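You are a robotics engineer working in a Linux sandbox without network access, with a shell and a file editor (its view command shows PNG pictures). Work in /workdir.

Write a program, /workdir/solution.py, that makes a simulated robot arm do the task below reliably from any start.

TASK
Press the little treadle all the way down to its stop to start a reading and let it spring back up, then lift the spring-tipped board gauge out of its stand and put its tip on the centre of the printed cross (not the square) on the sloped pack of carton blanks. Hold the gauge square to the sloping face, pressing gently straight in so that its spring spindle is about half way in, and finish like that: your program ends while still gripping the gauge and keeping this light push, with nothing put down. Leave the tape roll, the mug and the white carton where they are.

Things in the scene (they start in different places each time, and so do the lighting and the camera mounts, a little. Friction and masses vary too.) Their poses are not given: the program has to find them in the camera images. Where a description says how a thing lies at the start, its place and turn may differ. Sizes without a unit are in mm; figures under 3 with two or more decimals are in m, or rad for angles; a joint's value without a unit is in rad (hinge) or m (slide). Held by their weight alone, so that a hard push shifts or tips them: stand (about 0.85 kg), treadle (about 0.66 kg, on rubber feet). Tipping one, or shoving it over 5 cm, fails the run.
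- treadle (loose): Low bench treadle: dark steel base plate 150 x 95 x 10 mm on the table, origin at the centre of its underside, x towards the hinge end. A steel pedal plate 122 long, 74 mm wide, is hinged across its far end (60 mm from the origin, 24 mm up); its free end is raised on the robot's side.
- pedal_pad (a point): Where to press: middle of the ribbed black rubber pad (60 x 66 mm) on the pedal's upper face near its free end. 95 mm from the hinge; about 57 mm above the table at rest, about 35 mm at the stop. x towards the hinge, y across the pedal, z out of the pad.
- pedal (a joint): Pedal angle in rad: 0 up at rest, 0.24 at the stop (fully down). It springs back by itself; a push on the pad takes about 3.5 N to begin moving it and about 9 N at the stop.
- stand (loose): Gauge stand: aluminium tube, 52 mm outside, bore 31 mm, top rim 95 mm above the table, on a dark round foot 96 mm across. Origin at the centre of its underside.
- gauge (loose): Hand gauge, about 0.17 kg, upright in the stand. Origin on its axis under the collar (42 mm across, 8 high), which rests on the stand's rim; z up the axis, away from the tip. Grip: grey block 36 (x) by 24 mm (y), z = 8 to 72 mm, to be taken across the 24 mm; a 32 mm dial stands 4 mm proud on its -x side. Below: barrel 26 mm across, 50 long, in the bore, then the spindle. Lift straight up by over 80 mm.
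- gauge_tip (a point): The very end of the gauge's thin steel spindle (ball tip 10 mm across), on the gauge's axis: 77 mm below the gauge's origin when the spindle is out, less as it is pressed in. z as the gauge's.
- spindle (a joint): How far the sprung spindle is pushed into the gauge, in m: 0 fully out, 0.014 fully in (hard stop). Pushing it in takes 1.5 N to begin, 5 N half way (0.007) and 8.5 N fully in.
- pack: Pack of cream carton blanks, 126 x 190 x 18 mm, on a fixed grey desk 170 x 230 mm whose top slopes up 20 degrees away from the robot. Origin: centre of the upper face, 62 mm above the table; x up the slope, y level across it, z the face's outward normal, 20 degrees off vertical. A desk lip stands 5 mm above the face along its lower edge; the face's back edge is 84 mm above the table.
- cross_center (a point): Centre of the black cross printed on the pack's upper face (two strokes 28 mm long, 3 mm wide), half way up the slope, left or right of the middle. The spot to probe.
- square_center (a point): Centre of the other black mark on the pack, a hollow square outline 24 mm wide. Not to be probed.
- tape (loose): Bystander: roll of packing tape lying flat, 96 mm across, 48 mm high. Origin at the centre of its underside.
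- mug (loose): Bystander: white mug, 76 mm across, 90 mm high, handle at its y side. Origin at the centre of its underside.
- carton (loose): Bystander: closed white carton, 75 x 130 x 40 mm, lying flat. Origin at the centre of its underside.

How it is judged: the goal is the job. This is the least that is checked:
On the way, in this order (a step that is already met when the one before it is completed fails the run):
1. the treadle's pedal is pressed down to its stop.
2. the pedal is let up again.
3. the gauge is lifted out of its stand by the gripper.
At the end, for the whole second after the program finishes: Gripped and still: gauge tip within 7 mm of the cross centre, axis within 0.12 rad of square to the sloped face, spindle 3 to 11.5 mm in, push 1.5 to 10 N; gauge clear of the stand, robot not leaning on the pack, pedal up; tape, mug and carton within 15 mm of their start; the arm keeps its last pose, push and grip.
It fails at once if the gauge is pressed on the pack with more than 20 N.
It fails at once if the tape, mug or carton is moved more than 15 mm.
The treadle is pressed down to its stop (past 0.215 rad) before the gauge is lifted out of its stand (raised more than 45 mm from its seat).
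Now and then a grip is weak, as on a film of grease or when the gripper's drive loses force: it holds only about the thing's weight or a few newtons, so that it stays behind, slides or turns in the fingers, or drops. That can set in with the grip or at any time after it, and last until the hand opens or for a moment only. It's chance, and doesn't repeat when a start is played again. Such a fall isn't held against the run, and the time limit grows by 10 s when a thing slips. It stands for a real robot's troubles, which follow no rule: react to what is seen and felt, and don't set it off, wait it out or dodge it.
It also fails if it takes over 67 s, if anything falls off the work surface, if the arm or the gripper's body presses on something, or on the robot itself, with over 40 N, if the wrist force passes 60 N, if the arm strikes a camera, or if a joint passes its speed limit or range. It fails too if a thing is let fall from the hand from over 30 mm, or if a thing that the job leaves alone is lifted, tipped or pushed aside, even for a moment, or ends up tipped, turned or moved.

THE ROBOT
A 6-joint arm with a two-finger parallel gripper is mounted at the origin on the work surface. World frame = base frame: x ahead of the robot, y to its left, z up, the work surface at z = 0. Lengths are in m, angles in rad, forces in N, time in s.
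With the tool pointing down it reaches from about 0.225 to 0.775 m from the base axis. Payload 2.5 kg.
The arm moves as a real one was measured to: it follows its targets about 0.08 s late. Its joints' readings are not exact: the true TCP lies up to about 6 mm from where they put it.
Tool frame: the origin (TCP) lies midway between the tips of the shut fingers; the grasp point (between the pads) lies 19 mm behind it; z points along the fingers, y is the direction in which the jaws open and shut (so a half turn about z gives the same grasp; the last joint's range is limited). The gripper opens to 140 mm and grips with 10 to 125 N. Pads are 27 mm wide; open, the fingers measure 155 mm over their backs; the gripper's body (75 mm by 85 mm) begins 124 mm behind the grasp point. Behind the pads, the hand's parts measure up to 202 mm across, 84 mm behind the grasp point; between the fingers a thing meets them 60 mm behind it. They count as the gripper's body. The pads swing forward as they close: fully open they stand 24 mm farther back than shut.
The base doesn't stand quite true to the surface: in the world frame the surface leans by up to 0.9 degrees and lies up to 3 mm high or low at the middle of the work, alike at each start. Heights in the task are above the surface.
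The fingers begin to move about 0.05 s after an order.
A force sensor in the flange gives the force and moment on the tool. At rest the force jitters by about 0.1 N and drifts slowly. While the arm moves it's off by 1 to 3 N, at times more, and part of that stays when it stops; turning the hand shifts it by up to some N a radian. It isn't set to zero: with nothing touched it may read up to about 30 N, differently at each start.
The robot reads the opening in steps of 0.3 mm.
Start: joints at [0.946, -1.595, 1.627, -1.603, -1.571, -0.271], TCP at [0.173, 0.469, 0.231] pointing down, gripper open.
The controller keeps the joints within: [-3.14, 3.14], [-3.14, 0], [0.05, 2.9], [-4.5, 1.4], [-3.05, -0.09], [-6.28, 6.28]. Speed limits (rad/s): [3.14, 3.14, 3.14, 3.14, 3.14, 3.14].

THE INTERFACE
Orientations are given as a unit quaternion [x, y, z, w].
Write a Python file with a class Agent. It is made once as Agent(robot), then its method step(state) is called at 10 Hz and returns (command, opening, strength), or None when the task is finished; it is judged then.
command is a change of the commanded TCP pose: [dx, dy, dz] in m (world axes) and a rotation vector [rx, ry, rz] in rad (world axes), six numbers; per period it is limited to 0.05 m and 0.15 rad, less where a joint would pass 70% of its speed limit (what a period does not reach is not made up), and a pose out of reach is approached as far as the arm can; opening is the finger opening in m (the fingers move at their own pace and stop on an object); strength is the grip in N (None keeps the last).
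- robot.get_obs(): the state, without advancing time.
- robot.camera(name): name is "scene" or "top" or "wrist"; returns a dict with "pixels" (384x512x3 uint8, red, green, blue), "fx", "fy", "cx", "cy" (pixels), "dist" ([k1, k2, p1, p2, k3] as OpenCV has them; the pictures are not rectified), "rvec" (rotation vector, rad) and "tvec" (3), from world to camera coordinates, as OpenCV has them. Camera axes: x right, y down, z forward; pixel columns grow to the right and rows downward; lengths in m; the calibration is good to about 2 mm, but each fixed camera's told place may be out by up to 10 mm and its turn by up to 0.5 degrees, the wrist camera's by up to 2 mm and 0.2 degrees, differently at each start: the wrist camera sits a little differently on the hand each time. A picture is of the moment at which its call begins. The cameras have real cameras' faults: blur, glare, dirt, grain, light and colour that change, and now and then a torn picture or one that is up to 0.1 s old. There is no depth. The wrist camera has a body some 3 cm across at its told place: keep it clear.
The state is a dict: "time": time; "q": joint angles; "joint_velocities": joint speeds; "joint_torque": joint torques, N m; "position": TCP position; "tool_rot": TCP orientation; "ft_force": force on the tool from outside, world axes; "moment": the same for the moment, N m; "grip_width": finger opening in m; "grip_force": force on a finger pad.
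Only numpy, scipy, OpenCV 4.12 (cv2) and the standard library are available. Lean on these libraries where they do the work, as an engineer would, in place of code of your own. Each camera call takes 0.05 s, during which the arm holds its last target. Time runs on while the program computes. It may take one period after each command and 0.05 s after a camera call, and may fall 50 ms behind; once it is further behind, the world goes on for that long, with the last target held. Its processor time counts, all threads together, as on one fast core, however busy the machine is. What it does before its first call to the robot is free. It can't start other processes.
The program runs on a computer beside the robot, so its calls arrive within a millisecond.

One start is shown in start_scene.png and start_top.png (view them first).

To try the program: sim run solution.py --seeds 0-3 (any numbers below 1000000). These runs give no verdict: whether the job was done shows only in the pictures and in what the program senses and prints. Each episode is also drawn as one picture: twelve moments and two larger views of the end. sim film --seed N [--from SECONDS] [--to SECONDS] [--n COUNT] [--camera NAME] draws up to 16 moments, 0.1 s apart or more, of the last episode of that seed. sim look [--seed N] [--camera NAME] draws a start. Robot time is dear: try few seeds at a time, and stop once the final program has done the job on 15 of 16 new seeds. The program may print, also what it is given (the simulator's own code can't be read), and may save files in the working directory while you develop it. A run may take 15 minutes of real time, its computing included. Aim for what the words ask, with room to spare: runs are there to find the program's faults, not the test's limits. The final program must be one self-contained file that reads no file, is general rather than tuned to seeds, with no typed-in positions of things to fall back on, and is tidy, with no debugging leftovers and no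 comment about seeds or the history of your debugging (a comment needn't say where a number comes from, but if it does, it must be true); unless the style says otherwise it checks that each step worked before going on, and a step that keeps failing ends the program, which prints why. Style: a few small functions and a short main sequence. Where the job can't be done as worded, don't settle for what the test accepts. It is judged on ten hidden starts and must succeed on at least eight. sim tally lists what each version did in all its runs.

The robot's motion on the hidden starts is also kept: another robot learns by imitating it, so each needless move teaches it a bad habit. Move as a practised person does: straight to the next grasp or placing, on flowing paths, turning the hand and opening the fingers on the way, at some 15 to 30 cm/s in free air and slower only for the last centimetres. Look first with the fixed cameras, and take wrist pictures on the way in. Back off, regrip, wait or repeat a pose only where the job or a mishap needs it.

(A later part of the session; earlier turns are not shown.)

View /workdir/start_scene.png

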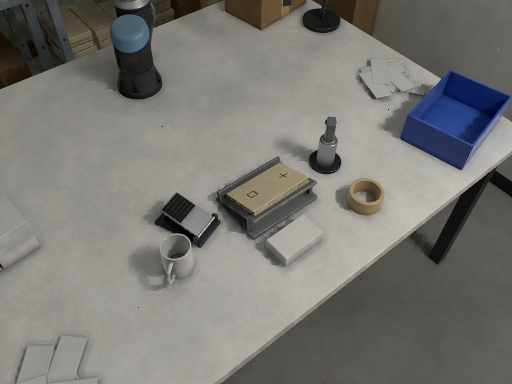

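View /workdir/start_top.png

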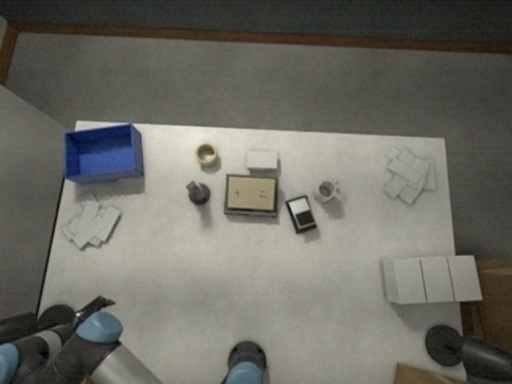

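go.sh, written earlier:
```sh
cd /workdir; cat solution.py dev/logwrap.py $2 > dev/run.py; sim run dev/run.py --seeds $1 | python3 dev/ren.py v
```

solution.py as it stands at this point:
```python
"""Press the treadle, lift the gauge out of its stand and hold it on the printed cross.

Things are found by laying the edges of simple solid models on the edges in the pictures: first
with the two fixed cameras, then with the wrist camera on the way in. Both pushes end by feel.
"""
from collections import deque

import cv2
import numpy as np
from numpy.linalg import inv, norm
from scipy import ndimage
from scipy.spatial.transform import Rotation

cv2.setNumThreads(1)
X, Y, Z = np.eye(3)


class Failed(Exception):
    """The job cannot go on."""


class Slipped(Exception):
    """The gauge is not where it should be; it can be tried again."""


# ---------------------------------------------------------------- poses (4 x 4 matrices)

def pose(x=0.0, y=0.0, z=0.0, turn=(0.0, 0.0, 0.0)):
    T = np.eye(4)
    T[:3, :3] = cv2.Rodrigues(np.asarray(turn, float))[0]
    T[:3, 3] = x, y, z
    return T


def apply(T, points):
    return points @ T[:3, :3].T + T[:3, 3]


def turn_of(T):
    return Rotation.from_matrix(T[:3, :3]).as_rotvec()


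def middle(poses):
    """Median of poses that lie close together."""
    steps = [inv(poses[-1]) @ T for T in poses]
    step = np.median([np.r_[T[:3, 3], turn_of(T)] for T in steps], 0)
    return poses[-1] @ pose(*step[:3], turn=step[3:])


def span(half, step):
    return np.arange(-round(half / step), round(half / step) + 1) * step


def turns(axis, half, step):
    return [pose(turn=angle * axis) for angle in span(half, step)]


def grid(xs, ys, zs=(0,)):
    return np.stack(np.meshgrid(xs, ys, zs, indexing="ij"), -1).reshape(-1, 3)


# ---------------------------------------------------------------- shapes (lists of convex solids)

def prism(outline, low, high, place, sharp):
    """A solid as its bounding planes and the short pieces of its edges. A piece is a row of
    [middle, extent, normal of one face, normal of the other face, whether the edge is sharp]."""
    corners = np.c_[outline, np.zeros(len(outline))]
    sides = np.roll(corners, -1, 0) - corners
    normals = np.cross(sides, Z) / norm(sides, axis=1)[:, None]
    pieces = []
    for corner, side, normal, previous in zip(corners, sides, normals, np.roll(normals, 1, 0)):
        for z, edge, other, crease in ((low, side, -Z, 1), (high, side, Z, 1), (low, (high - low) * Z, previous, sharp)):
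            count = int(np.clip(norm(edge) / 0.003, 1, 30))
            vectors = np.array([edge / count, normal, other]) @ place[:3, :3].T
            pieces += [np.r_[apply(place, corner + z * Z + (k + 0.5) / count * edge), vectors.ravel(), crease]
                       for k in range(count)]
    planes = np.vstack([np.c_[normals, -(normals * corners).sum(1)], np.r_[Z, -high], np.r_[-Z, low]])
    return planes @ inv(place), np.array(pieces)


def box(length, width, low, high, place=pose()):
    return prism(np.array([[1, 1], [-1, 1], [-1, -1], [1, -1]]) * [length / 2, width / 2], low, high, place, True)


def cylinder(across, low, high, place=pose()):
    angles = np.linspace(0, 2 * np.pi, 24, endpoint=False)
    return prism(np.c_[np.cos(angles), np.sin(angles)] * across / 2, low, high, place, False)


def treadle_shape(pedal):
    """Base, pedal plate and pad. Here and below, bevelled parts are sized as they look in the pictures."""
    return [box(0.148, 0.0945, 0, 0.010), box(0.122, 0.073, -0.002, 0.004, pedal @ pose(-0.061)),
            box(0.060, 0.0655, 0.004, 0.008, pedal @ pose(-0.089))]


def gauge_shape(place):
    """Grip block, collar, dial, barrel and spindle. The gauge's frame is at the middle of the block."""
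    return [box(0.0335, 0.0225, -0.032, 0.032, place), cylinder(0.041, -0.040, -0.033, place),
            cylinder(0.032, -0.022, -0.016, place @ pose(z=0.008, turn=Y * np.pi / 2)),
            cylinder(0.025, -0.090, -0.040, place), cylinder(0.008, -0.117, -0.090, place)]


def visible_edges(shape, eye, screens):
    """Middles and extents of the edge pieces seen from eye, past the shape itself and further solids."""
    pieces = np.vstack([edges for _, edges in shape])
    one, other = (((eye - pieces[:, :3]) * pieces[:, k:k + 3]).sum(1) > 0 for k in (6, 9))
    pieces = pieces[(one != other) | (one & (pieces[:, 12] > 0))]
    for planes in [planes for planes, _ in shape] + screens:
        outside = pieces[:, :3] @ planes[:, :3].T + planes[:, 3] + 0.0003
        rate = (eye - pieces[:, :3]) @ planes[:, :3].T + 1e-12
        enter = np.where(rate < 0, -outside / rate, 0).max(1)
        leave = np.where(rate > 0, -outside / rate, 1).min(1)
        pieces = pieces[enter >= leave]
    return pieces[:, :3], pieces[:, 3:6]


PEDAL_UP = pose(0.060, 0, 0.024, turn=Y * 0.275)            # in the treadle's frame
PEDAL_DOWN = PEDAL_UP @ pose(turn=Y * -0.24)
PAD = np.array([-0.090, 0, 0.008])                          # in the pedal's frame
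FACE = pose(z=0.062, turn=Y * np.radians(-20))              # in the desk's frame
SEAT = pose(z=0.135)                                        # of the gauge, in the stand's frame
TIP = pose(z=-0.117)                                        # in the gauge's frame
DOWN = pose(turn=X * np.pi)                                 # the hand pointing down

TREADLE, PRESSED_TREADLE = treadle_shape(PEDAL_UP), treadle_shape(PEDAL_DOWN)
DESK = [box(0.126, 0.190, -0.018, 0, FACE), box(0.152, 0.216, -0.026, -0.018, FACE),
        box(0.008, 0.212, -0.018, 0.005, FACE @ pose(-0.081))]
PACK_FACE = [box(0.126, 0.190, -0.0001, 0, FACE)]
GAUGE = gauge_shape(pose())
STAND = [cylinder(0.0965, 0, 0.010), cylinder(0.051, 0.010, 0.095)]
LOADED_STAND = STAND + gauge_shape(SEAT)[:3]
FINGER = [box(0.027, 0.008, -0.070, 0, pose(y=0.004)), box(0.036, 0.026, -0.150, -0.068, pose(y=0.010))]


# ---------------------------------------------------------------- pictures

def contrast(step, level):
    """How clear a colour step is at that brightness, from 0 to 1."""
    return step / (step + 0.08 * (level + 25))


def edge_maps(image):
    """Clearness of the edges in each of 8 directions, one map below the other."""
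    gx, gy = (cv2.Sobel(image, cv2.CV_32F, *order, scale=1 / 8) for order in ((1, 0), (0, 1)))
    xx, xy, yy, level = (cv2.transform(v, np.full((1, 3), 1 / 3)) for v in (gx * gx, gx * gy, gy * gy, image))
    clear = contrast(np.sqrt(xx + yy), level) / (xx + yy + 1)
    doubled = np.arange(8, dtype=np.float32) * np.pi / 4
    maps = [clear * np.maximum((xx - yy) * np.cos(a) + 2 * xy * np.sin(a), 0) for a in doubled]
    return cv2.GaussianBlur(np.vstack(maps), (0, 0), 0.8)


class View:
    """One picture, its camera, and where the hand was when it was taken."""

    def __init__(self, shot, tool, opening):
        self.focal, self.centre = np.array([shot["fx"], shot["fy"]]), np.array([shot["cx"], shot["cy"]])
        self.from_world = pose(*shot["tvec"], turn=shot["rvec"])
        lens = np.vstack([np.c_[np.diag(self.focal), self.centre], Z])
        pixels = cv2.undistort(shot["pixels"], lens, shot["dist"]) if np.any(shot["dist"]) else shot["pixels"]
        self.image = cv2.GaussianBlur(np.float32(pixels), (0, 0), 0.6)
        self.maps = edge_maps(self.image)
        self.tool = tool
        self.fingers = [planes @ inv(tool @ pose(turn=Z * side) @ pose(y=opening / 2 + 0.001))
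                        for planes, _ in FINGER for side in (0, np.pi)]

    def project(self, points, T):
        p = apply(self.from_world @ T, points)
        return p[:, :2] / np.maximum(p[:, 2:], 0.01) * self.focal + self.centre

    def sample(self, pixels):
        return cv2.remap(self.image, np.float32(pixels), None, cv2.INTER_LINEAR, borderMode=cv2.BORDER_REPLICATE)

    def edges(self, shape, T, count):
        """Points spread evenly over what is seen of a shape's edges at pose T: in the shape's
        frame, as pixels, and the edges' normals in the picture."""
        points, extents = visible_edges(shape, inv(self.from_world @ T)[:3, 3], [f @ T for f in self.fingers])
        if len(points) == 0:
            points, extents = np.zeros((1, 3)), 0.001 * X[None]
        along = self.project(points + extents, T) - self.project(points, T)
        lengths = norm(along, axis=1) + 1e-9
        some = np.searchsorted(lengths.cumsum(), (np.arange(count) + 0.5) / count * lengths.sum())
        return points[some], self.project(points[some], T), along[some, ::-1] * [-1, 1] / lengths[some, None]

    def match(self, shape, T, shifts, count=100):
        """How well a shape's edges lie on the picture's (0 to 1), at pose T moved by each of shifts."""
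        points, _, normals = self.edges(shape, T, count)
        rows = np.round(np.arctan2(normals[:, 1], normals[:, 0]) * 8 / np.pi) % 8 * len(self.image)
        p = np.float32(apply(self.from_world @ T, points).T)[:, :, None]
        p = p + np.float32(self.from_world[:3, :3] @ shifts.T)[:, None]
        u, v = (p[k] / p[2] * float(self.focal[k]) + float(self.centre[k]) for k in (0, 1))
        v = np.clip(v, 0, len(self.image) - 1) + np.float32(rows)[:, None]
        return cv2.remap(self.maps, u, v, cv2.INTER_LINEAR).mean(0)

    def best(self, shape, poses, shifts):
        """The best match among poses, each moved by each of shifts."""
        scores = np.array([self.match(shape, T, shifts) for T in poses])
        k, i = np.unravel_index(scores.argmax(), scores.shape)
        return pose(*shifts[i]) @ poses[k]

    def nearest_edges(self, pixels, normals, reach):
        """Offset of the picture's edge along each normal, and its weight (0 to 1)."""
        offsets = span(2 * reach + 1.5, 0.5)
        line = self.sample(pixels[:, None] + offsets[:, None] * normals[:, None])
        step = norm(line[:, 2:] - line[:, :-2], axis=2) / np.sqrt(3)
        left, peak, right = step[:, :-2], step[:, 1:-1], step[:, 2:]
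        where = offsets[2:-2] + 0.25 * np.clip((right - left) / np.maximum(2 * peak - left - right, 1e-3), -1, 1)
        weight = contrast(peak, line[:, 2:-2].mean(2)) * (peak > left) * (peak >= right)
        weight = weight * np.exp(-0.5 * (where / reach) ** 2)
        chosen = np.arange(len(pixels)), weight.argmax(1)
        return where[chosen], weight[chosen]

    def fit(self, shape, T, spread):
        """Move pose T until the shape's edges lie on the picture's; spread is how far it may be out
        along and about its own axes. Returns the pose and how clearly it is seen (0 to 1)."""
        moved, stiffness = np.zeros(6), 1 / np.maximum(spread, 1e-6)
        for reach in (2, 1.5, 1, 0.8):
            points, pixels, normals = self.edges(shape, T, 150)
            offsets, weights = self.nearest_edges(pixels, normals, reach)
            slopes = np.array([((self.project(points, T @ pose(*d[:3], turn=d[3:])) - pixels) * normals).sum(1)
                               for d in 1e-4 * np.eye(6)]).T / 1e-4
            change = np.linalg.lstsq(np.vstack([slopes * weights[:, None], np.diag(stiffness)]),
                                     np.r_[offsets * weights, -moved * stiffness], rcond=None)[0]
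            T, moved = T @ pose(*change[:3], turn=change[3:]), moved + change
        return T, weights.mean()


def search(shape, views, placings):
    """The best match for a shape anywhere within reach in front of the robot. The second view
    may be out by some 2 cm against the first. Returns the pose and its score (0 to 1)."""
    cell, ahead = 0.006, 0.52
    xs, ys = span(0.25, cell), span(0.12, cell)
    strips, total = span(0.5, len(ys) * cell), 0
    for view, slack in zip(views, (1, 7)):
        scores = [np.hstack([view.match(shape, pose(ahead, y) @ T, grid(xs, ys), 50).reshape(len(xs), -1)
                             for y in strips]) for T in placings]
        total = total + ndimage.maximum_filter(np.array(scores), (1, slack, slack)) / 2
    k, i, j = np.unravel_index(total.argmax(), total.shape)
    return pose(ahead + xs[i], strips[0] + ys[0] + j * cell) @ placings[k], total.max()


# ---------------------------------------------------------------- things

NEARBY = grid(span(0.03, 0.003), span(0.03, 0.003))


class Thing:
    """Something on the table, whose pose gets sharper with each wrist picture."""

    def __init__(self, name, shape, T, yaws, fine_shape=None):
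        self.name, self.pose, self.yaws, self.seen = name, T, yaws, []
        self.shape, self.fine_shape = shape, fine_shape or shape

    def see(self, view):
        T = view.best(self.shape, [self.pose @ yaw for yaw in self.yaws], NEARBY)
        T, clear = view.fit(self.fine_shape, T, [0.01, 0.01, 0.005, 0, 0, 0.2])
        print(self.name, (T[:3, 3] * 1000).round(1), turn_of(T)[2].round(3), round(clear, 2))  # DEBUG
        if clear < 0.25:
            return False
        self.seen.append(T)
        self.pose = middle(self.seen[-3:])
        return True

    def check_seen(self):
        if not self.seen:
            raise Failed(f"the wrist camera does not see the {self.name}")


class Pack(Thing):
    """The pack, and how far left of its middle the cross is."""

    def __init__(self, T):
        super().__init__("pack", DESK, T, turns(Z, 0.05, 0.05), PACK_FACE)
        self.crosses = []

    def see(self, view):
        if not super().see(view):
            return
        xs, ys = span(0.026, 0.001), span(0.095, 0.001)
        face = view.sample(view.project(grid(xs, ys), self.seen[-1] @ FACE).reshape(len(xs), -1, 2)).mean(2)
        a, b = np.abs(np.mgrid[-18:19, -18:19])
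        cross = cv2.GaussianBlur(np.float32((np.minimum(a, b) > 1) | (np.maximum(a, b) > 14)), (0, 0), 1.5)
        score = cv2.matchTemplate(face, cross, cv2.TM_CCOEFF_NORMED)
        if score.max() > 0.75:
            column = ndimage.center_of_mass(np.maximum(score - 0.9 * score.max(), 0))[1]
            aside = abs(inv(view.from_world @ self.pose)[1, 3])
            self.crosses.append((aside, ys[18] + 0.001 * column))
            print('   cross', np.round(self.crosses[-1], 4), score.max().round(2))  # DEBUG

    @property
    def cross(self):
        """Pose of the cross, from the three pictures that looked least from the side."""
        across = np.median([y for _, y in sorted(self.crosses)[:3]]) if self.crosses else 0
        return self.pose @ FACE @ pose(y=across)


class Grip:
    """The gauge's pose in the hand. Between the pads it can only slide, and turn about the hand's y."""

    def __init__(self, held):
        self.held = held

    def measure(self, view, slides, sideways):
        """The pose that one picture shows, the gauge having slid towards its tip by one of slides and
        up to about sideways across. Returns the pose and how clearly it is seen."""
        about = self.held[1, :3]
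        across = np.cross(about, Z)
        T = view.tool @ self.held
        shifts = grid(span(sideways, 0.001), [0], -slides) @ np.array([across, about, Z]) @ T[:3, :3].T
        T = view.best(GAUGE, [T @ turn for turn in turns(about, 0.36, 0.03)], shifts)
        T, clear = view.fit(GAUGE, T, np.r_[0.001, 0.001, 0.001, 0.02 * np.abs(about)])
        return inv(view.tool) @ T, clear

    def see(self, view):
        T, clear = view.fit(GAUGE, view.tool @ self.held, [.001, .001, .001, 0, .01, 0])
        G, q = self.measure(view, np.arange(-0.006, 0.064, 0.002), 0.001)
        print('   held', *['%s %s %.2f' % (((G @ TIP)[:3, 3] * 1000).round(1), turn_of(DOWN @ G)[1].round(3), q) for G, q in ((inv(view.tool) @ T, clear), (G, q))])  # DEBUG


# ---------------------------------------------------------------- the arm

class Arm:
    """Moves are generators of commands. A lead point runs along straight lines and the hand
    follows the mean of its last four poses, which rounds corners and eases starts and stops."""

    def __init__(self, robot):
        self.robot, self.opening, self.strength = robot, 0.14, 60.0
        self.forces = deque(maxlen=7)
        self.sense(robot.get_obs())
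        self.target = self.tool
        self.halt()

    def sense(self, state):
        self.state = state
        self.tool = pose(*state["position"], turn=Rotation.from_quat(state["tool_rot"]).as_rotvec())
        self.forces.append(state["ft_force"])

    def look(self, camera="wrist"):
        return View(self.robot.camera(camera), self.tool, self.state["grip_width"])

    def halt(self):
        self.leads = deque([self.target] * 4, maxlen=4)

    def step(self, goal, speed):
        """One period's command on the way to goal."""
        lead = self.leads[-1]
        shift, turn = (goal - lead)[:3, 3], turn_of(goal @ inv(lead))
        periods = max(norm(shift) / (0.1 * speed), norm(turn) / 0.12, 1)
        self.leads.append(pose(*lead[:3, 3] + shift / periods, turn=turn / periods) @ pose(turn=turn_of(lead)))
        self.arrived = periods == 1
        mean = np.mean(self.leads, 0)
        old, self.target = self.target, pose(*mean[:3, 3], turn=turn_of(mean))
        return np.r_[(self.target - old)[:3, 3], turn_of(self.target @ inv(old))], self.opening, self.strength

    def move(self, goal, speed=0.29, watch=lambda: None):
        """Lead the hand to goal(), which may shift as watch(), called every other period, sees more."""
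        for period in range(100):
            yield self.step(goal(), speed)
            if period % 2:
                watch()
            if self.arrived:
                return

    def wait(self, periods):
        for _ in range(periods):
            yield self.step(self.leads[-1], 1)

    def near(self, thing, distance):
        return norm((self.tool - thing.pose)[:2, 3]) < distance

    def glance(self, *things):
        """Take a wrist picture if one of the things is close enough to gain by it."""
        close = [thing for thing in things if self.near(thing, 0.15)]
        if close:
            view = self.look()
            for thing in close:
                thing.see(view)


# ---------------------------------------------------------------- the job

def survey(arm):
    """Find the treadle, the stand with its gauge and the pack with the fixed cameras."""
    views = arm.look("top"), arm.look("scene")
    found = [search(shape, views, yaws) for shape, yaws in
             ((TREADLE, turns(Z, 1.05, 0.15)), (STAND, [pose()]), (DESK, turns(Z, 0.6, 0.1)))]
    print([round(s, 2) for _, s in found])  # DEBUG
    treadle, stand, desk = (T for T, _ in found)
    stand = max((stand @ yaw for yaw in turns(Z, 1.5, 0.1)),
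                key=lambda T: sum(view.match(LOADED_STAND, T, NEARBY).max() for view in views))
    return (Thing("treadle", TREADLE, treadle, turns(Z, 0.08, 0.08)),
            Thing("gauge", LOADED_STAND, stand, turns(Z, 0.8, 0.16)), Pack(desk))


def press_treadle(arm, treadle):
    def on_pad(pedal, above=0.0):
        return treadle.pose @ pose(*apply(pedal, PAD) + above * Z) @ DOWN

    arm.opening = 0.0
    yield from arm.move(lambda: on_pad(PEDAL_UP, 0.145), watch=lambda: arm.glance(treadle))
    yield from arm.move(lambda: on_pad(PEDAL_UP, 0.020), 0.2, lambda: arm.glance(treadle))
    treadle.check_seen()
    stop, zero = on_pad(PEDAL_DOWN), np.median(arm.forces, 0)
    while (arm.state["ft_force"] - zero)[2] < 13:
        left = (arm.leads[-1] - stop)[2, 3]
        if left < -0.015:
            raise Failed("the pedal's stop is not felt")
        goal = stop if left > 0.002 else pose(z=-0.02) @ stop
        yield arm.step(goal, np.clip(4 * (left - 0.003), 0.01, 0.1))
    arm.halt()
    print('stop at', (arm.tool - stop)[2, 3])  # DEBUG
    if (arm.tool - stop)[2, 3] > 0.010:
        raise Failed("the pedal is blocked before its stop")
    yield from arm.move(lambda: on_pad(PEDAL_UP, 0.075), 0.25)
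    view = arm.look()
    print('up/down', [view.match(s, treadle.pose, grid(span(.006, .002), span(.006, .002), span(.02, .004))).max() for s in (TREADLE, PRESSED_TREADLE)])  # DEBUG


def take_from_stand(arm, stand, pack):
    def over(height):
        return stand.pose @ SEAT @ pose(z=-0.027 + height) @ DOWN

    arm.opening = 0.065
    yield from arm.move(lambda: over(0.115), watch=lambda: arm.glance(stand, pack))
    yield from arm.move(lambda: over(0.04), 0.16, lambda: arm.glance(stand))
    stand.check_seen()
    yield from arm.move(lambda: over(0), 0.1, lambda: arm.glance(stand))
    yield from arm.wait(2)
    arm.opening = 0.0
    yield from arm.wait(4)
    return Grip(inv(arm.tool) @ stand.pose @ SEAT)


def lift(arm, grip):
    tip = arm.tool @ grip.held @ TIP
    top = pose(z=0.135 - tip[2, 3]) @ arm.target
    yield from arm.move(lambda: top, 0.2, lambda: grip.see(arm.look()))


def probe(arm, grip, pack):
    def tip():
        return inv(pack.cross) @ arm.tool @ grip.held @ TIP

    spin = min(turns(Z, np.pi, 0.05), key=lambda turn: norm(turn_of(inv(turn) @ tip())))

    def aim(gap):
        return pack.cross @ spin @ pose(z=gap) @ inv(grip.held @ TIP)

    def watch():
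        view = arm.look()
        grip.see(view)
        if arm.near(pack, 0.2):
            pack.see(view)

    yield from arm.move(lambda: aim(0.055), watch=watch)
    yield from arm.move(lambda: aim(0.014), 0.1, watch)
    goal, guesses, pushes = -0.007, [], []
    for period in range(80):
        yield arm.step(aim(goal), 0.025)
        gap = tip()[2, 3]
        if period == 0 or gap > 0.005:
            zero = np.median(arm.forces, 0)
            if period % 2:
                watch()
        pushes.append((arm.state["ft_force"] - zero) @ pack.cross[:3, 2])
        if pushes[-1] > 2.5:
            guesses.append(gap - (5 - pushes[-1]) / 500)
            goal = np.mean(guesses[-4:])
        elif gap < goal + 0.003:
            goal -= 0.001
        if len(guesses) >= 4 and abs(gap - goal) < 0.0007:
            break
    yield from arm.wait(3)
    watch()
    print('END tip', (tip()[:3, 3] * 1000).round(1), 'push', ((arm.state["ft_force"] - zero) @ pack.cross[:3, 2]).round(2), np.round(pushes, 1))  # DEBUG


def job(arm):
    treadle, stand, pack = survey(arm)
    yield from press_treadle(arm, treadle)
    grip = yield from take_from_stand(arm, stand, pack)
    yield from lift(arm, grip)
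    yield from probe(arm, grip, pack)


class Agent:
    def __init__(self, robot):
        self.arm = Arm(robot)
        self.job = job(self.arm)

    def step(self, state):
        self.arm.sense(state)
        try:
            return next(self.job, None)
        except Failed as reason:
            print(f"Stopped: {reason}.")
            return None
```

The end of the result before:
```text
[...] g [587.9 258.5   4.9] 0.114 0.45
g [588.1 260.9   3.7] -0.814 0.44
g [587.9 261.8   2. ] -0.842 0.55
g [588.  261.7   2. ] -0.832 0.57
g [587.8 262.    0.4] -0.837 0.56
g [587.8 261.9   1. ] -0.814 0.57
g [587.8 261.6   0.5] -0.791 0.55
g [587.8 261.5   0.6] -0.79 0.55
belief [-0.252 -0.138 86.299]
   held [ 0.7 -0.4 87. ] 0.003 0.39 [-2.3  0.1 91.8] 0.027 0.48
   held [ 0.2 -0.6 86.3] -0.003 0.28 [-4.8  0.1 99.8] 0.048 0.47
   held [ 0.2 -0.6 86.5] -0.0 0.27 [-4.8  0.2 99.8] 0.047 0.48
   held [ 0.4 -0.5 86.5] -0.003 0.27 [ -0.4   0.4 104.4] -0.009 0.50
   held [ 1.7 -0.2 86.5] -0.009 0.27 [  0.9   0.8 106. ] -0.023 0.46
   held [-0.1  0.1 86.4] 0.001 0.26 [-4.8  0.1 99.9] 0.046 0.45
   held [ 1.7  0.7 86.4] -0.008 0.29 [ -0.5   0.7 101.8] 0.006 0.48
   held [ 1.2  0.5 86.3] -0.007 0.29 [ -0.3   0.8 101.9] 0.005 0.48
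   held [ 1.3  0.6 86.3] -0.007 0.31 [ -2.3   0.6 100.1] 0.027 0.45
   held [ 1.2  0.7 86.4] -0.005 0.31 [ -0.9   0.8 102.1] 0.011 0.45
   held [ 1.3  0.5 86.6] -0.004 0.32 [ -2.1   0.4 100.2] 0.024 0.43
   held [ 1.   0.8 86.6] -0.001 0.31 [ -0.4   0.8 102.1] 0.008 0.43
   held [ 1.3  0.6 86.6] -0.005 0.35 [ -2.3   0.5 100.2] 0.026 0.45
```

```bash
cd /workdir; cat > dev/ed.py <<'E'
s=open('/workdir/solution.py').read()
def rep(a,b):
    global s
    assert s.count(a)==1,(s.count(a),a)
    s=s.replace(a,b)
def between(a,b,new):
    global s
    i=s.index(a);j=s.index(b,i); s=s[:i]+new+s[j:]
def save(): open('/workdir/solution.py','w').write(s)
E
cd dev; python3 - <<'E'
from ed import *
rep('''class Slipped(Exception):
    """The gauge is not where it should be; it can be tried again."""
''','''class Slipped(Exception):
    """The gauge has moved in the fingers, or left them."""
''')
rep("self.name, self.pose, self.yaws, self.seen = name, T, yaws, []","self.name, self.pose, self.yaws, self.seen = name, T, yaws, [T]")
rep("        self.pose = middle(self.seen[-3:])\n","        if len(self.seen) >= 3:\n            self.pose = middle(self.seen[-5:])\n")
rep("        if not self.seen:","        if len(self.seen) < 3:")
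between('class Grip:','# ---------------------------------------------------------------- the arm','''class Grip:
    """The gauge's pose in the hand. Between the pads it can only slide, and turn about the hand's y."""

    def __init__(self, held, width):
        self.width = width
        self.reset(held)

    def reset(self, held):
        self.held, self.taken, self.seen = held, held, []

    def in_place(self, view):
        """The pose, and how clearly it is seen, if the gauge has not slipped."""
        T, clear = view.fit(GAUGE, view.tool @ self.taken, np.r_[0.002, 0.002, 0.001, 0.01 * np.abs(self.taken[1, :3])])
        return inv(view.tool) @ T, clear

    def slipped(self, view, slides, sideways):
        """The same if it has turned, slid towards its tip by one of slides, and shifted up to sideways."""
        T, about = view.tool @ self.held, self.held[1, :3]
        shifts = grid(span(sideways, 0.001), [0], -slides) @ np.array([np.cross(about, Z), about, Z]) @ T[:3, :3].T
        T = view.best(GAUGE, [T @ turn for turn in turns(about, 0.36, 0.03)], shifts)
        T, clear = view.fit(GAUGE, T, np.r_[0.001, 0.001, 0.001, 0.02 * np.abs(about)])
        return inv(view.tool) @ T, clear

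    def check(self, arm):
        """Raise Slipped if the gauge is gone or two pictures show that it has moved; else return the picture."""
        if arm.state["grip_width"] < self.width - 0.008:
            raise Slipped("the gauge has left the fingers")
        for _ in range(2):
            view = arm.look()
            same, clear = self.in_place(view)
            moved, clearer = self.slipped(view, np.arange(-0.004, 0.062, 0.002), 0.001)
            print('   held %.1f' % arm.state['time'], *['%s %s %.2f' % (((G @ TIP)[:3, 3] * 1000).round(1), turn_of(DOWN @ G)[1].round(3), q) for G, q in ((same, clear), (moved, clearer))], round(arm.state['grip_force']))  # DEBUG
            if clearer < max(clear + 0.08, 0.3):
                self.seen.append(same)
                self.held = middle(([self.taken] + self.seen)[-5:])
                return view
        self.reset(moved)
        raise Slipped("the gauge has slipped in the fingers")


''')
between('    def near(self','# ---------------------------------------------------------------- the job','''    def glance(self, thing, within):
        """Take a wrist picture of a thing if the hand is nearly above it."""
        if norm((self.tool - thing.pose)[:2, 3]) < within:
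            thing.see(self.look())


''')
between('def press_treadle','class Agent','''def press_treadle(arm, treadle):
    """Push the pad along its arc with shut fingers until the stop is felt, then let it come up."""
    def on_pad(pedal, above=0.0):
        return treadle.pose @ pose(*apply(pedal, PAD) + above * Z) @ DOWN

    arm.opening = 0.0
    yield from arm.move(lambda: on_pad(PEDAL_UP, 0.145), watch=lambda: arm.glance(treadle, 0.15))
    yield from arm.move(lambda: on_pad(PEDAL_UP, 0.020), 0.2, lambda: arm.glance(treadle, 0.15))
    treadle.check_seen()
    stop, zero = on_pad(PEDAL_DOWN), np.median(arm.forces, 0)
    while (arm.state["ft_force"] - zero)[2] < 13:
        left = (arm.leads[-1] - stop)[2, 3]
        if left < -0.015:
            raise Failed("the pedal's stop is not felt")
        yield arm.step(stop if left > 0.002 else pose(z=-0.02) @ stop, np.clip(4 * (left - 0.003), 0.01, 0.1))
    arm.halt()
    print('stop at', (arm.tool - stop)[2, 3])  # DEBUG
    if (arm.tool - stop)[2, 3] > 0.010:
        raise Failed("the pedal is blocked before its stop")
    yield from arm.move(lambda: on_pad(PEDAL_UP, 0.075), 0.25)
    check_pedal_up(arm, treadle)


def check_pedal_up(arm, treadle):
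    blur = grid(span(0.006, 0.002), span(0.006, 0.002), span(0.024, 0.004))
    for _ in range(3):
        view = arm.look()
        up, down = (view.fit(shape, view.best(shape, [treadle.pose], blur), [0.003, 0.003, 0.003, 0, 0, 0.02])[1]
                    for shape in (TREADLE, PRESSED_TREADLE))
        print('up/down', round(up, 2), round(down, 2))  # DEBUG
        if up > down - 0.04:
            return
    raise Failed("the pedal has not come up")


def close_on(arm, gauge):
    """Shut the fingers on the gauge, which is at the given pose."""
    arm.opening = 0.0
    for _ in range(8):
        yield from arm.wait(1)
        if arm.state["grip_force"] > 0.8 * arm.strength:
            break
    if arm.state["grip_width"] < 0.018:
        raise Slipped("the fingers have missed the gauge")
    return Grip(inv(arm.tool) @ gauge, arm.state["grip_width"])


def take_from_stand(arm, stand, pack):
    """Take the block from above, with the fingertips just short of the collar."""
    def over(height):
        return stand.pose @ SEAT @ pose(z=-0.028 + height) @ DOWN

    def watch():
        if len(pack.crosses) < 2:
            arm.glance(pack, 0.13)
        arm.glance(stand, 0.10)

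    arm.opening = 0.065
    if norm((arm.tool - stand.pose)[:2, 3]) > 0.015:
        yield from arm.move(lambda: over(0.115), watch=watch)
        yield from arm.move(lambda: over(0.04), 0.16, watch)
    else:
        for _ in range(4):
            yield from arm.wait(1)
            watch()
    stand.check_seen()
    yield from arm.move(lambda: over(0), 0.1, watch)
    yield from arm.wait(2)
    return (yield from close_on(arm, stand.pose @ SEAT))


def height_in_stand(arm, grip, stand):
    """How far the held gauge is above its seat; infinite once its barrel is clear of the bore."""
    x, y, z = (inv(stand.pose @ SEAT) @ arm.tool @ grip.held)[:3, 3]
    return z if np.hypot(x, y) < 0.010 and z < 0.045 else np.inf


def lift(arm, grip, stand):
    """Raise the gauge straight up until its tip is clear of the stand and of everything else."""
    def watch():
        if arm.state["grip_force"] < arm.strength / 2 and height_in_stand(arm, grip, stand) < np.inf:
            raise Slipped("the grip is weak")
        grip.check(arm)

    top = pose(z=max(0, 0.135 - (arm.leads[-1] @ grip.held @ TIP)[2, 3])) @ arm.leads[-1]
    yield from arm.move(lambda: top, 0.2, watch)


def put_back(arm, grip, stand):
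    """After a slip over the stand: stop, and lower the gauge to its seat if it is still in the bore.
    Returns whether it was."""
    arm.halt()
    yield from arm.wait(2)
    with suppress(Slipped):
        grip.check(arm)
    height = height_in_stand(arm, grip, stand)
    print('put back', height)  # DEBUG
    if height == np.inf:
        return False
    seated = pose(z=-max(0, height - 0.006)) @ arm.target
    if arm.state["grip_width"] > grip.width - 0.008:
        yield from arm.move(lambda: seated, 0.1)
        yield from arm.wait(3)
    return True


class Aim:
    """The held gauge in relation to the cross."""

    def __init__(self, arm, grip, pack):
        self.arm, self.grip, self.pack = arm, grip, pack
        self.spin = min(turns(Z, np.pi, 0.05), key=lambda spin: norm(turn_of(inv(spin) @ self.tip())))

    def tip(self):
        """The tip's pose, spindle out, in the frame of the cross."""
        return inv(self.pack.cross) @ self.arm.tool @ self.grip.held @ TIP

    def hand(self, gap):
        """The hand's pose that holds the gauge square to the face, with the tip that far from the cross."""
        return self.pack.cross @ self.spin @ pose(z=gap) @ inv(self.grip.held @ TIP)

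    def watch(self):
        view = self.grip.check(self.arm)
        if norm(self.tip()[:3, 3]) < 0.18:
            self.pack.see(view)


def touch(arm, aim):
    """Go in, ever slower, until the spindle is felt. Returns the force reading from before that."""
    normal = aim.pack.cross[:3, 2]
    for period in count():
        gap = aim.tip()[2, 3]
        speed = np.clip(3.5 * (gap - 0.022), 0.025, 0.12)
        zero = np.median(list(arm.forces)[:-2], 0)
        if (arm.state["ft_force"] - zero) @ normal > 2 + 25 * speed:
            arm.halt()
            return zero
        if gap < -0.030:
            raise Slipped("the tip does not meet the pack")
        if period % 2 and gap > 0.008:
            aim.watch()
        yield arm.step(aim.hand((inv(aim.pack.cross) @ arm.leads[-1] @ aim.grip.held @ TIP)[2, 3] - 0.1 * speed), 0.2)


def press(arm, aim, zero):
    """Move along the axis until the push is that of the spindle half way in."""
    normal, pushes, goals = aim.pack.cross[:3, 2], [], []
    for _ in range(70):
        pushes.append((arm.state["ft_force"] - zero) @ normal)
        goals.append((arm.tool - arm.target)[:3, 3] @ normal + arm.target[:3, 3] @ normal - (HALF_WAY - pushes[-1]) / SPRING)
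        left = np.mean(goals[-3:]) - arm.target[:3, 3] @ normal
        if len(pushes) > 3 and abs(np.mean(pushes[-3:]) - HALF_WAY) < 0.5 and np.ptp(pushes[-3:]) < 1:
            print('pushes', np.round(pushes, 1))  # DEBUG
            return np.mean(pushes[-3:])
        arm.halt(pose(*normal * np.clip(0.7 * left, -0.0025, 0.006)) @ arm.target)
        yield from arm.wait(1)
        if arm.state["grip_width"] < aim.grip.width - 0.008:
            break
    raise Slipped("the push does not settle")


def on_target(arm, aim, push):
    """Whether the pressed gauge is seen on the cross and square to the face. The depth at which the
    pack was met tells how far the gauge has slid, and so sharpens the picture's verdict."""
    slide = aim.tip()[2, 3] + 0.007 + (push - HALF_WAY) / SPRING
    moved = []
    for _ in range(3):
        view = arm.look()
        aim.pack.see(view)
        same, clear = aim.grip.in_place(view)
        other, clearer = aim.grip.slipped(view, slide + span(0.002, 0.002), 0.002 + 0.5 * abs(slide))
        print('   end slide %.1f' % (slide * 1000), *['%s %s %.2f' % (((G @ TIP)[:3, 3] * 1000).round(1), turn_of(DOWN @ G)[1].round(3), q) for G, q in ((same, clear), (other, clearer))])  # DEBUG
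        if abs(slide) < 0.006 and clear > 0.3 and clearer < clear + 0.06:
            break
        moved.append(other)
    else:
        aim.grip.reset(middle(moved))
    tip = aim.tip()
    print('END tip', (tip[:3, 3] * 1000).round(1), np.arccos(tip[2, 2]).round(3), push)  # DEBUG
    return norm(tip[:2, 3]) < 0.004 and np.arccos(tip[2, 2]) < 0.07


def probe(arm, grip, pack):
    """Carry the gauge to the cross and press it on; back off and aim again if it is not on target."""
    aim = Aim(arm, grip, pack)
    yield from arm.move(lambda: aim.hand(0.055), watch=aim.watch)
    if not pack.crosses:
        raise Failed("the cross is not seen on the pack")
    for _ in range(4):
        zero = yield from touch(arm, aim)
        push = yield from press(arm, aim, zero)
        if on_target(arm, aim, push):
            return
        clear = pose(*0.025 * pack.cross[:3, 2]) @ arm.target
        yield from arm.move(lambda: clear, 0.1)
        yield from arm.move(lambda: aim.hand(0.02), 0.1)
        yield from arm.wait(4)
    raise Failed("the gauge does not stay on the cross")


def job(arm):
    treadle, stand, pack = survey(arm)
    yield from press_treadle(arm, treadle)
    grip = None
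    for _ in range(8):
        try:
            grip = grip or (yield from take_from_stand(arm, stand, pack))
            yield from lift(arm, grip, stand)
            yield from probe(arm, grip, pack)
            return
        except Slipped as mishap:
            print(f"At {arm.state['time']:.1f} s {mishap}.")
        if norm((arm.tool - stand.pose)[:2, 3]) < 0.015 and (yield from put_back(arm, grip, stand)):
            grip = None
        elif arm.state["grip_width"] < 0.016:
            arm.opening = .14
            up = pose(arm.tool[0, 3] - .08, arm.tool[1, 3], .26) @ DOWN
            yield from arm.move(lambda: up)
            yield from arm.wait(5)
            raise Failed("dropped")
    raise Failed("the gauge keeps slipping")


''')
rep('''    def halt(self):
        self.leads = deque([self.target] * 4, maxlen=4)''','''    def halt(self, at=None):
        """Drop the easing, so that the hand stops at once: where it is, or at a pose close by."""
        self.leads = deque([self.target if at is None else at] * 4, maxlen=4)''')
rep("from collections import deque\n","from collections import deque\nfrom contextlib import suppress\nfrom itertools import count\n")
rep("X, Y, Z = np.eye(3)\n","X, Y, Z = np.eye(3)\nHALF_WAY, SPRING = 5.0, 500.0       # the spindle's push half way in (N), and its rate (N/m)\n")
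rep("            count = int(np.clip(norm(edge) / 0.003, 1, 30))\n            vectors = np.array([edge / count, normal, other]) @ place[:3, :3].T\n            pieces += [np.r_[apply(place, corner + z * Z + (k + 0.5) / count * edge), vectors.ravel(), crease]\n                       for k in range(count)]",
"            n = int(np.clip(norm(edge) / 0.003, 1, 30))\n            vectors = np.array([edge / n, normal, other]) @ place[:3, :3].T\n            pieces += [np.r_[apply(place, corner + z * Z + (k + 0.5) / n * edge), vectors.ravel(), crease]\n                       for k in range(n)]")
save()
E
cat > drop.py <<'E'

_A2 = Agent
class Agent(_A2):
    tg = None
    def step(s, st):
        c = _A2.step(s, st)
        if s.tg is None and st['grip_force'] > 40 and st['position'][2] > 0.19 and st['grip_width'] > .02:
            s.tg = st['time'] + np.random.default_rng().uniform(0.3, 2.0); print('DROP AT', s.tg)
        if c is not None and s.tg is not None and s.tg < st['time'] < s.tg + .3: c = (c[0], 0.026, c[2])
        return c
E
cd ..; bash dev/go.sh 6-11 dev/drop.py | grep -v -E '^    (treadle|gauge|pack|   cross)'
```

```text
seed 6: ran (15.75 s, 0.75 s of it while the program computed)
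  peaks (forces smoothed over 0.04 s; joint_speed as a share of its limit): {'wrist_N': 16.48, 'joint_speed': 0.47}
  printed:
    [np.float32(0.52), np.float32(0.45), np.float32(0.49)]
    stop at -0.0017054665431682145
    up/down 0.65 0.53
       held 9.0 [-1.5  0.  88.7] 0.006 0.53 [-4.9  0.4 84.3] 0.051 0.50 58
       held 9.2 [-0.4  0.2 88.4] -0.001 0.53 [-4.8  0.4 86.6] 0.038 0.50 58
       held 9.5 [-1.1  0.2 88.5] 0.004 0.51 [-2.   0.1 90.2] 0.005 0.51 58
    DROP AT 11.55233895485438
       held 9.8 [-1.3  0.  88.7] 0.003 0.50 [-2.  -0.1 90.2] 0.002 0.52 58
       held 10.0 [-1.  -0.1 88.4] 0.003 0.52 [ 4.3  0.2 88. ] -0.031 0.45 58
       held 10.2 [-1.5  0.5 88.4] 0.005 0.43 [-3.3  0.4 86. ] 0.028 0.46 58
       held 10.5 [-0.7  0.  88.2] -0.001 0.44 [-0.2  0.3 85.9] 0.004 0.46 58
       held 10.7 [-0.8  0.5 88.4] -0.0 0.45 [-0.7  0.6 86.2] 0.008 0.48 58
       held 10.9 [-1.1  0.1 88.6] 0.001 0.49 [ 2.1  0.1 88. ] -0.018 0.46 58
       held 11.2 [-0.8  0.3 88.6] 0.001 0.50 [-0.4  0.7 86.3] 0.006 0.53 58
       held 11.4 [-0.8  0.1 88.4] 0.001 0.48 [-1.5  0.5 88.2] 0.006 0.48 58
    At 13.2 s the tip does not meet the pack.
    Stopped: dropped.
seed 7: ran (18.08 s, 0.88 s of it while the program computed)
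  peaks (forces smoothed over 0.04 s; joint_speed as a share of its limit): {'wrist_N': 17.03, 'joint_speed': 0.42}
  printed:
    [np.float32(0.54), np.float32(0.5), np.float32(0.42)]
    stop at -0.0007769901403041832
    up/down 0.72 0.57
       held 11.0 [ 0.1 -0.5 88.6] -0.005 0.45 [ 0.9 -0.6 87.1] -0.006 0.45 58
       held 11.3 [ 0.2 -0.4 88.6] -0.006 0.50 [ 0.8 -0.3 90.5] -0.02 0.50 58
       held 11.5 [ 0.1 -0.3 88.5] -0.006 0.46 [ 1.7 -0.2 90.3] -0.027 0.45 58
    DROP AT 13.567073898044285
       held 11.8 [ 0.1 -0.2 88.5] -0.007 0.46 [ 2.1 -0.3 90.3] -0.03 0.46 58
       held 12.0 [-0.1 -0.  88.4] -0.005 0.48 [ 1.9 -0.3 90.3] -0.029 0.45 58
       held 12.3 [-0.  -0.1 88.7] -0.006 0.51 [ 1.3 -0.2 90.3] -0.024 0.49 58
       held 12.5 [-0.1 -0.  88.7] -0.007 0.52 [ 0.7 -0.4 90.5] -0.02 0.52 58
       held 12.8 [-0.3 -0.1 88.9] -0.006 0.50 [ 0.  -0.4 88.8] -0.008 0.52 58
       held 13.0 [-0.1 -0.2 89. ] -0.008 0.51 [ 0.5 -0.  89. ] -0.011 0.49 58
       held 13.3 [-0.3  0.  89.1] -0.006 0.54 [ 0.1 -0.2 89.1] -0.01 0.54 58
       held 13.5 [ 0.1 -0.  88.8] -0.009 0.53 [ 0.5 -0.2 89.1] -0.014 0.56 58
       held 13.8 [-0.9 -0.8 89.7] 0.007 0.44 [-2.  -0.3 95. ] -0.008 0.48 0
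    At 15.5 s the tip does not meet the pack.
    Stopped: dropped.
seed 8: ran (13.0 s, 0.8 s of it while the program computed)
  peaks (forces smoothed over 0.04 s; joint_speed as a share of its limit): {'wrist_N': 25.03, 'joint_speed': 0.47}
  printed:
    [np.float32(0.55), np.float32(0.5), np.float32(0.47)]
    stop at -0.0007233932442088156
    up/down 0.71 0.56
       held 8.7 [-0.7 -0.7 87.8] -0.0 0.54 [-2.5 -0.9 86.1] 0.018 0.53 58
       held 8.9 [-0.1 -0.8 87.7] -0.004 0.55 [ 0.1 -0.8 87.6] -0.006 0.55 58
       held 9.2 [-0.6 -0.7 87.9] -0.002 0.51 [-0.7 -0.8 89.2] -0.006 0.50 58
    DROP AT 9.953654782183563
       held 9.4 [-1.  -0.5 87.9] 0.001 0.51 [-1.4 -0.7 87.4] 0.005 0.52 58
       held 9.7 [-0.9 -0.5 88. ] -0.001 0.54 [-0.9 -0.7 87.6] 0.0 0.53 58
       held 9.9 [-0.9 -0.2 87.8] 0.001 0.47 [-1.3 -0.6 87.4] 0.004 0.49 58
       held 10.2 [-0.7  0.4 89.2] 0.007 0.47 [-2.3  0.2 94.1] 0.004 0.51 0
       held 10.4 [ 0.5  1.4 88.5] 0.001 0.14 [-42.7  -0.3  81.7] 0.368 0.20 0
    At 10.6 s the gauge has left the fingers.
    Stopped: dropped.
seed 9: ran (16.82 s, 0.82 s of it while the program computed)
  peaks (forces smoothed over 0.04 s; joint_speed as a share of its limit): {'wrist_N': 26.77, 'joint_speed': 0.47}
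  printed:
    [np.float32(0.46), np.float32(0.47), np.float32(0.45)]
    stop at -0.0016675509614477724
    up/down 0.71 0.56
       held 9.3 [-0.3  0.9 88. ] -0.005 0.40 [-14.    0.6  83.8] 0.109 0.42 58
       held 9.6 [-0.2  0.8 88. ] -0.005 0.50 [ 0.4  0.7 85.9] -0.002 0.52 59
       held 9.8 [-0.4  0.8 88. ] -0.004 0.44 [-7.7  0.6 83.5] 0.066 0.41 59
    DROP AT 11.964940357932662
       held 10.1 [-0.3  0.8 87.8] -0.004 0.41 [-0.8  0.7 85.3] 0.009 0.44 59
       held 10.3 [-0.2  0.9 87.9] -0.005 0.45 [-0.2  0.8 85.3] 0.004 0.48 59
       held 10.6 [-0.5  0.9 87.8] -0.003 0.46 [-0.5  0.7 85.3] 0.008 0.49 59
       held 10.8 [-0.4  0.9 87.8] -0.004 0.44 [-0.4  0.7 85.2] 0.007 0.48 59
       held 11.1 [-0.5  0.8 87.9] -0.004 0.43 [-1.1  0.8 85.2] 0.012 0.45 59
       held 11.3 [-0.7  0.9 87.9] -0.002 0.45 [-0.6  0.8 85.3] 0.008 0.48 59
       held 11.6 [-0.6  1.1 87.9] -0.003 0.46 [-0.7  0.8 85.3] 0.009 0.50 59
       held 11.8 [-0.7  1.1 88. ] -0.002 0.47 [-0.8  0.8 85.4] 0.009 0.50 59
       held 12.0 [-0.8  1.1 88. ] -0.002 0.47 [-1.   0.9 85.4] 0.01 0.49 59
       held 12.2 [-0.8  0.1 88.7] 0.003 0.27 [-6.8  0.2 85.5] 0.061 0.30 0
       held 12.5 [-0.2 -1.7 88.9] 0.003 0.15 [-43.    2.6  94.6] 0.357 0.28 0
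    At 14.2 s the tip does not meet the pack.
    Stopped: dropped.
seed 10: ran (16.72 s, 0.72 s of it while the program computed)
  peaks (forces smoothed over 0.04 s; joint_speed as a share of its limit): {'wrist_N': 19.61, 'joint_speed': 0.32}
  printed:
    [np.float32(0.47), np.float32(0.43), np.float32(0.48)]
    stop at 0.0002683453174900166
    up/down 0.65 0.56
       held 9.1 [-0.4 -1.2 87.3] 0.002 0.46 [ 2.5 -1.3 89.4] -0.022 0.42 58
       held 9.4 [-0.1 -1.4 87.3] -0.0 0.47 [ 9.9 -1.4 97. ] -0.088 0.41 58
       held 9.6 [-0.7 -1.5 87.4] 0.004 0.44 [-1.3 -2.  89. ] 0.002 0.45 58
    DROP AT 11.21788444449838
       held 9.9 [-0.3 -1.4 87.3] 0.001 0.43 [-1.5 -2.  89. ] 0.003 0.44 58
       held 10.1 [-0.4 -0.7 87.6] 0.002 0.39 [-1.  -2.  91.1] -0.003 0.39 58
       held 10.4 [-0.9 -0.2 88.1] 0.003 0.37 [-5.  -1.6 93. ] 0.051 0.40 58
       held 10.6 [-0.4 -1.4 87.5] -0.0 0.41 [-4.4 -1.6 93. ] 0.047 0.40 58
       held 10.9 [-0.8 -1.4 87.6] 0.002 0.43 [-1.1 -1.6 86.6] 0.01 0.43 58
       held 11.1 [-0.6 -1.3 87.5] 0.001 0.43 [-1.4 -1.4 86.6] 0.011 0.44 58
       held 11.4 [-0.8 -0.3 88.7] 0.007 0.36 [-11.6  -1.8 100.8] 0.085 0.40 0
    pushes [3.8 4.  4.3 4.7 5. ]
       end slide 13.7 [-0.2 -0.  88. ] 0.002 0.28 [-50.5  -1.4  94.9] 0.371 0.35
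       end slide 13.7 [-0.2 -0.1 88. ] 0.002 0.27 [-50.3  -1.1  95.1] 0.369 0.35
       end slide 13.7 [-0.3  0.  88. ] 0.002 0.27 [-43.7  -1.   97. ] 0.323 0.34
    END tip [-40.9 -27.8   0.6] 0.368 4.652071665936167
       held 13.4 [-50.8  -1.8  94.9] 0.373 0.45 [-53.3  -0.2 109. ] 0.356 0.44 59
       held 13.6 [-50.7  -1.8  94.9] 0.373 0.44 [-53.8  -1.2 102.1] 0.376 0.42 59
       held 13.9 [-50.8  -1.9  94.8] 0.373 0.46 [-52.9  -1.3 102.5] 0.368 0.47 59
       held 14.1 [-50.7  -1.8  94.9] 0.373 0.41 [-51.   -1.8  94.8] 0.375 0.42 59
    pushes [3.7 4.9 5.2 4.9]
       end slide -3.7 [-50.6  -1.9  94.9] 0.373 0.43 [-14.9  -1.8 102. ] 0.086 0.39
    END tip [  0.6   0.2 -10.5] 0.001 4.972699376841263
seed 11: ran (14.67 s, 0.72 s of it while the program computed)
  peaks (forces smoothed over 0.04 s; joint_speed as a share of its limit): {'wrist_N': 24.66, 'joint_speed': 0.51}
  printed:
    [np.float32(0.51), np.float32(0.35), np.float32(0.45)]
    stop at -0.00037898747249888454
    up/down 0.66 0.55
       held 9.4 [ 0.3 -0.2 88.9] -0.007 0.45 [-1.4 -0.4 86.6] 0.017 0.45 63
       held 9.7 [ 0.8 -0.1 88.9] -0.01 0.51 [ 2.3 -0.2 87.2] -0.015 0.51 63
       held 9.9 [ 0.2 -0.  89. ] -0.007 0.47 [-3.8 -0.2 86.3] 0.036 0.41 63
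    DROP AT 11.43386442083543
       held 10.2 [ 0.1  0.  89. ] -0.007 0.47 [-3.6 -0.2 86.4] 0.034 0.43 63
       held 10.4 [ 0.1 -0.1 89. ] -0.007 0.47 [ 0.5 -0.1 87.1] -0.002 0.45 63
       held 10.7 [ 0.2  0.  88.9] -0.008 0.46 [ 0.9  0.1 88.9] -0.014 0.46 63
       held 10.9 [ 0.2  0.1 88.8] -0.006 0.43 [ 1.5  0.1 88.6] -0.015 0.42 63
       held 11.2 [ 0.1  0.  88.7] -0.004 0.43 [ 1.3  0.2 88.5] -0.012 0.43 63
       held 11.4 [-0.3 -0.1 88.6] -0.0 0.46 [ 0.5  0.1 88.1] -0.003 0.45 63
       held 11.7 [-0.2 -0.2 90.3] 0.01 0.39 [-2.1  0.1 96.6] 0.002 0.47 0
       held 11.9 [-0.1 -2.4 89.2] 0.002 0.11 [-39.4   0.9  94.6] 0.326 0.25 0
    At 12.2 s the gauge has left the fingers.
    Stopped: dropped.
seed 6 drawn, picture: /workdir/pics/film_39_6.png
seed 7 drawn, picture: /workdir/pics/film_39_7.png
seed 8 drawn, picture: /workdir/pics/film_39_8.png
seed 9 drawn, picture: /workdir/pics/film_39_9.png
seed 10 drawn, picture: /workdir/pics/film_39_10.png
seed 11 drawn, picture: /workdir/pics/film_39_11.png
6 run
```

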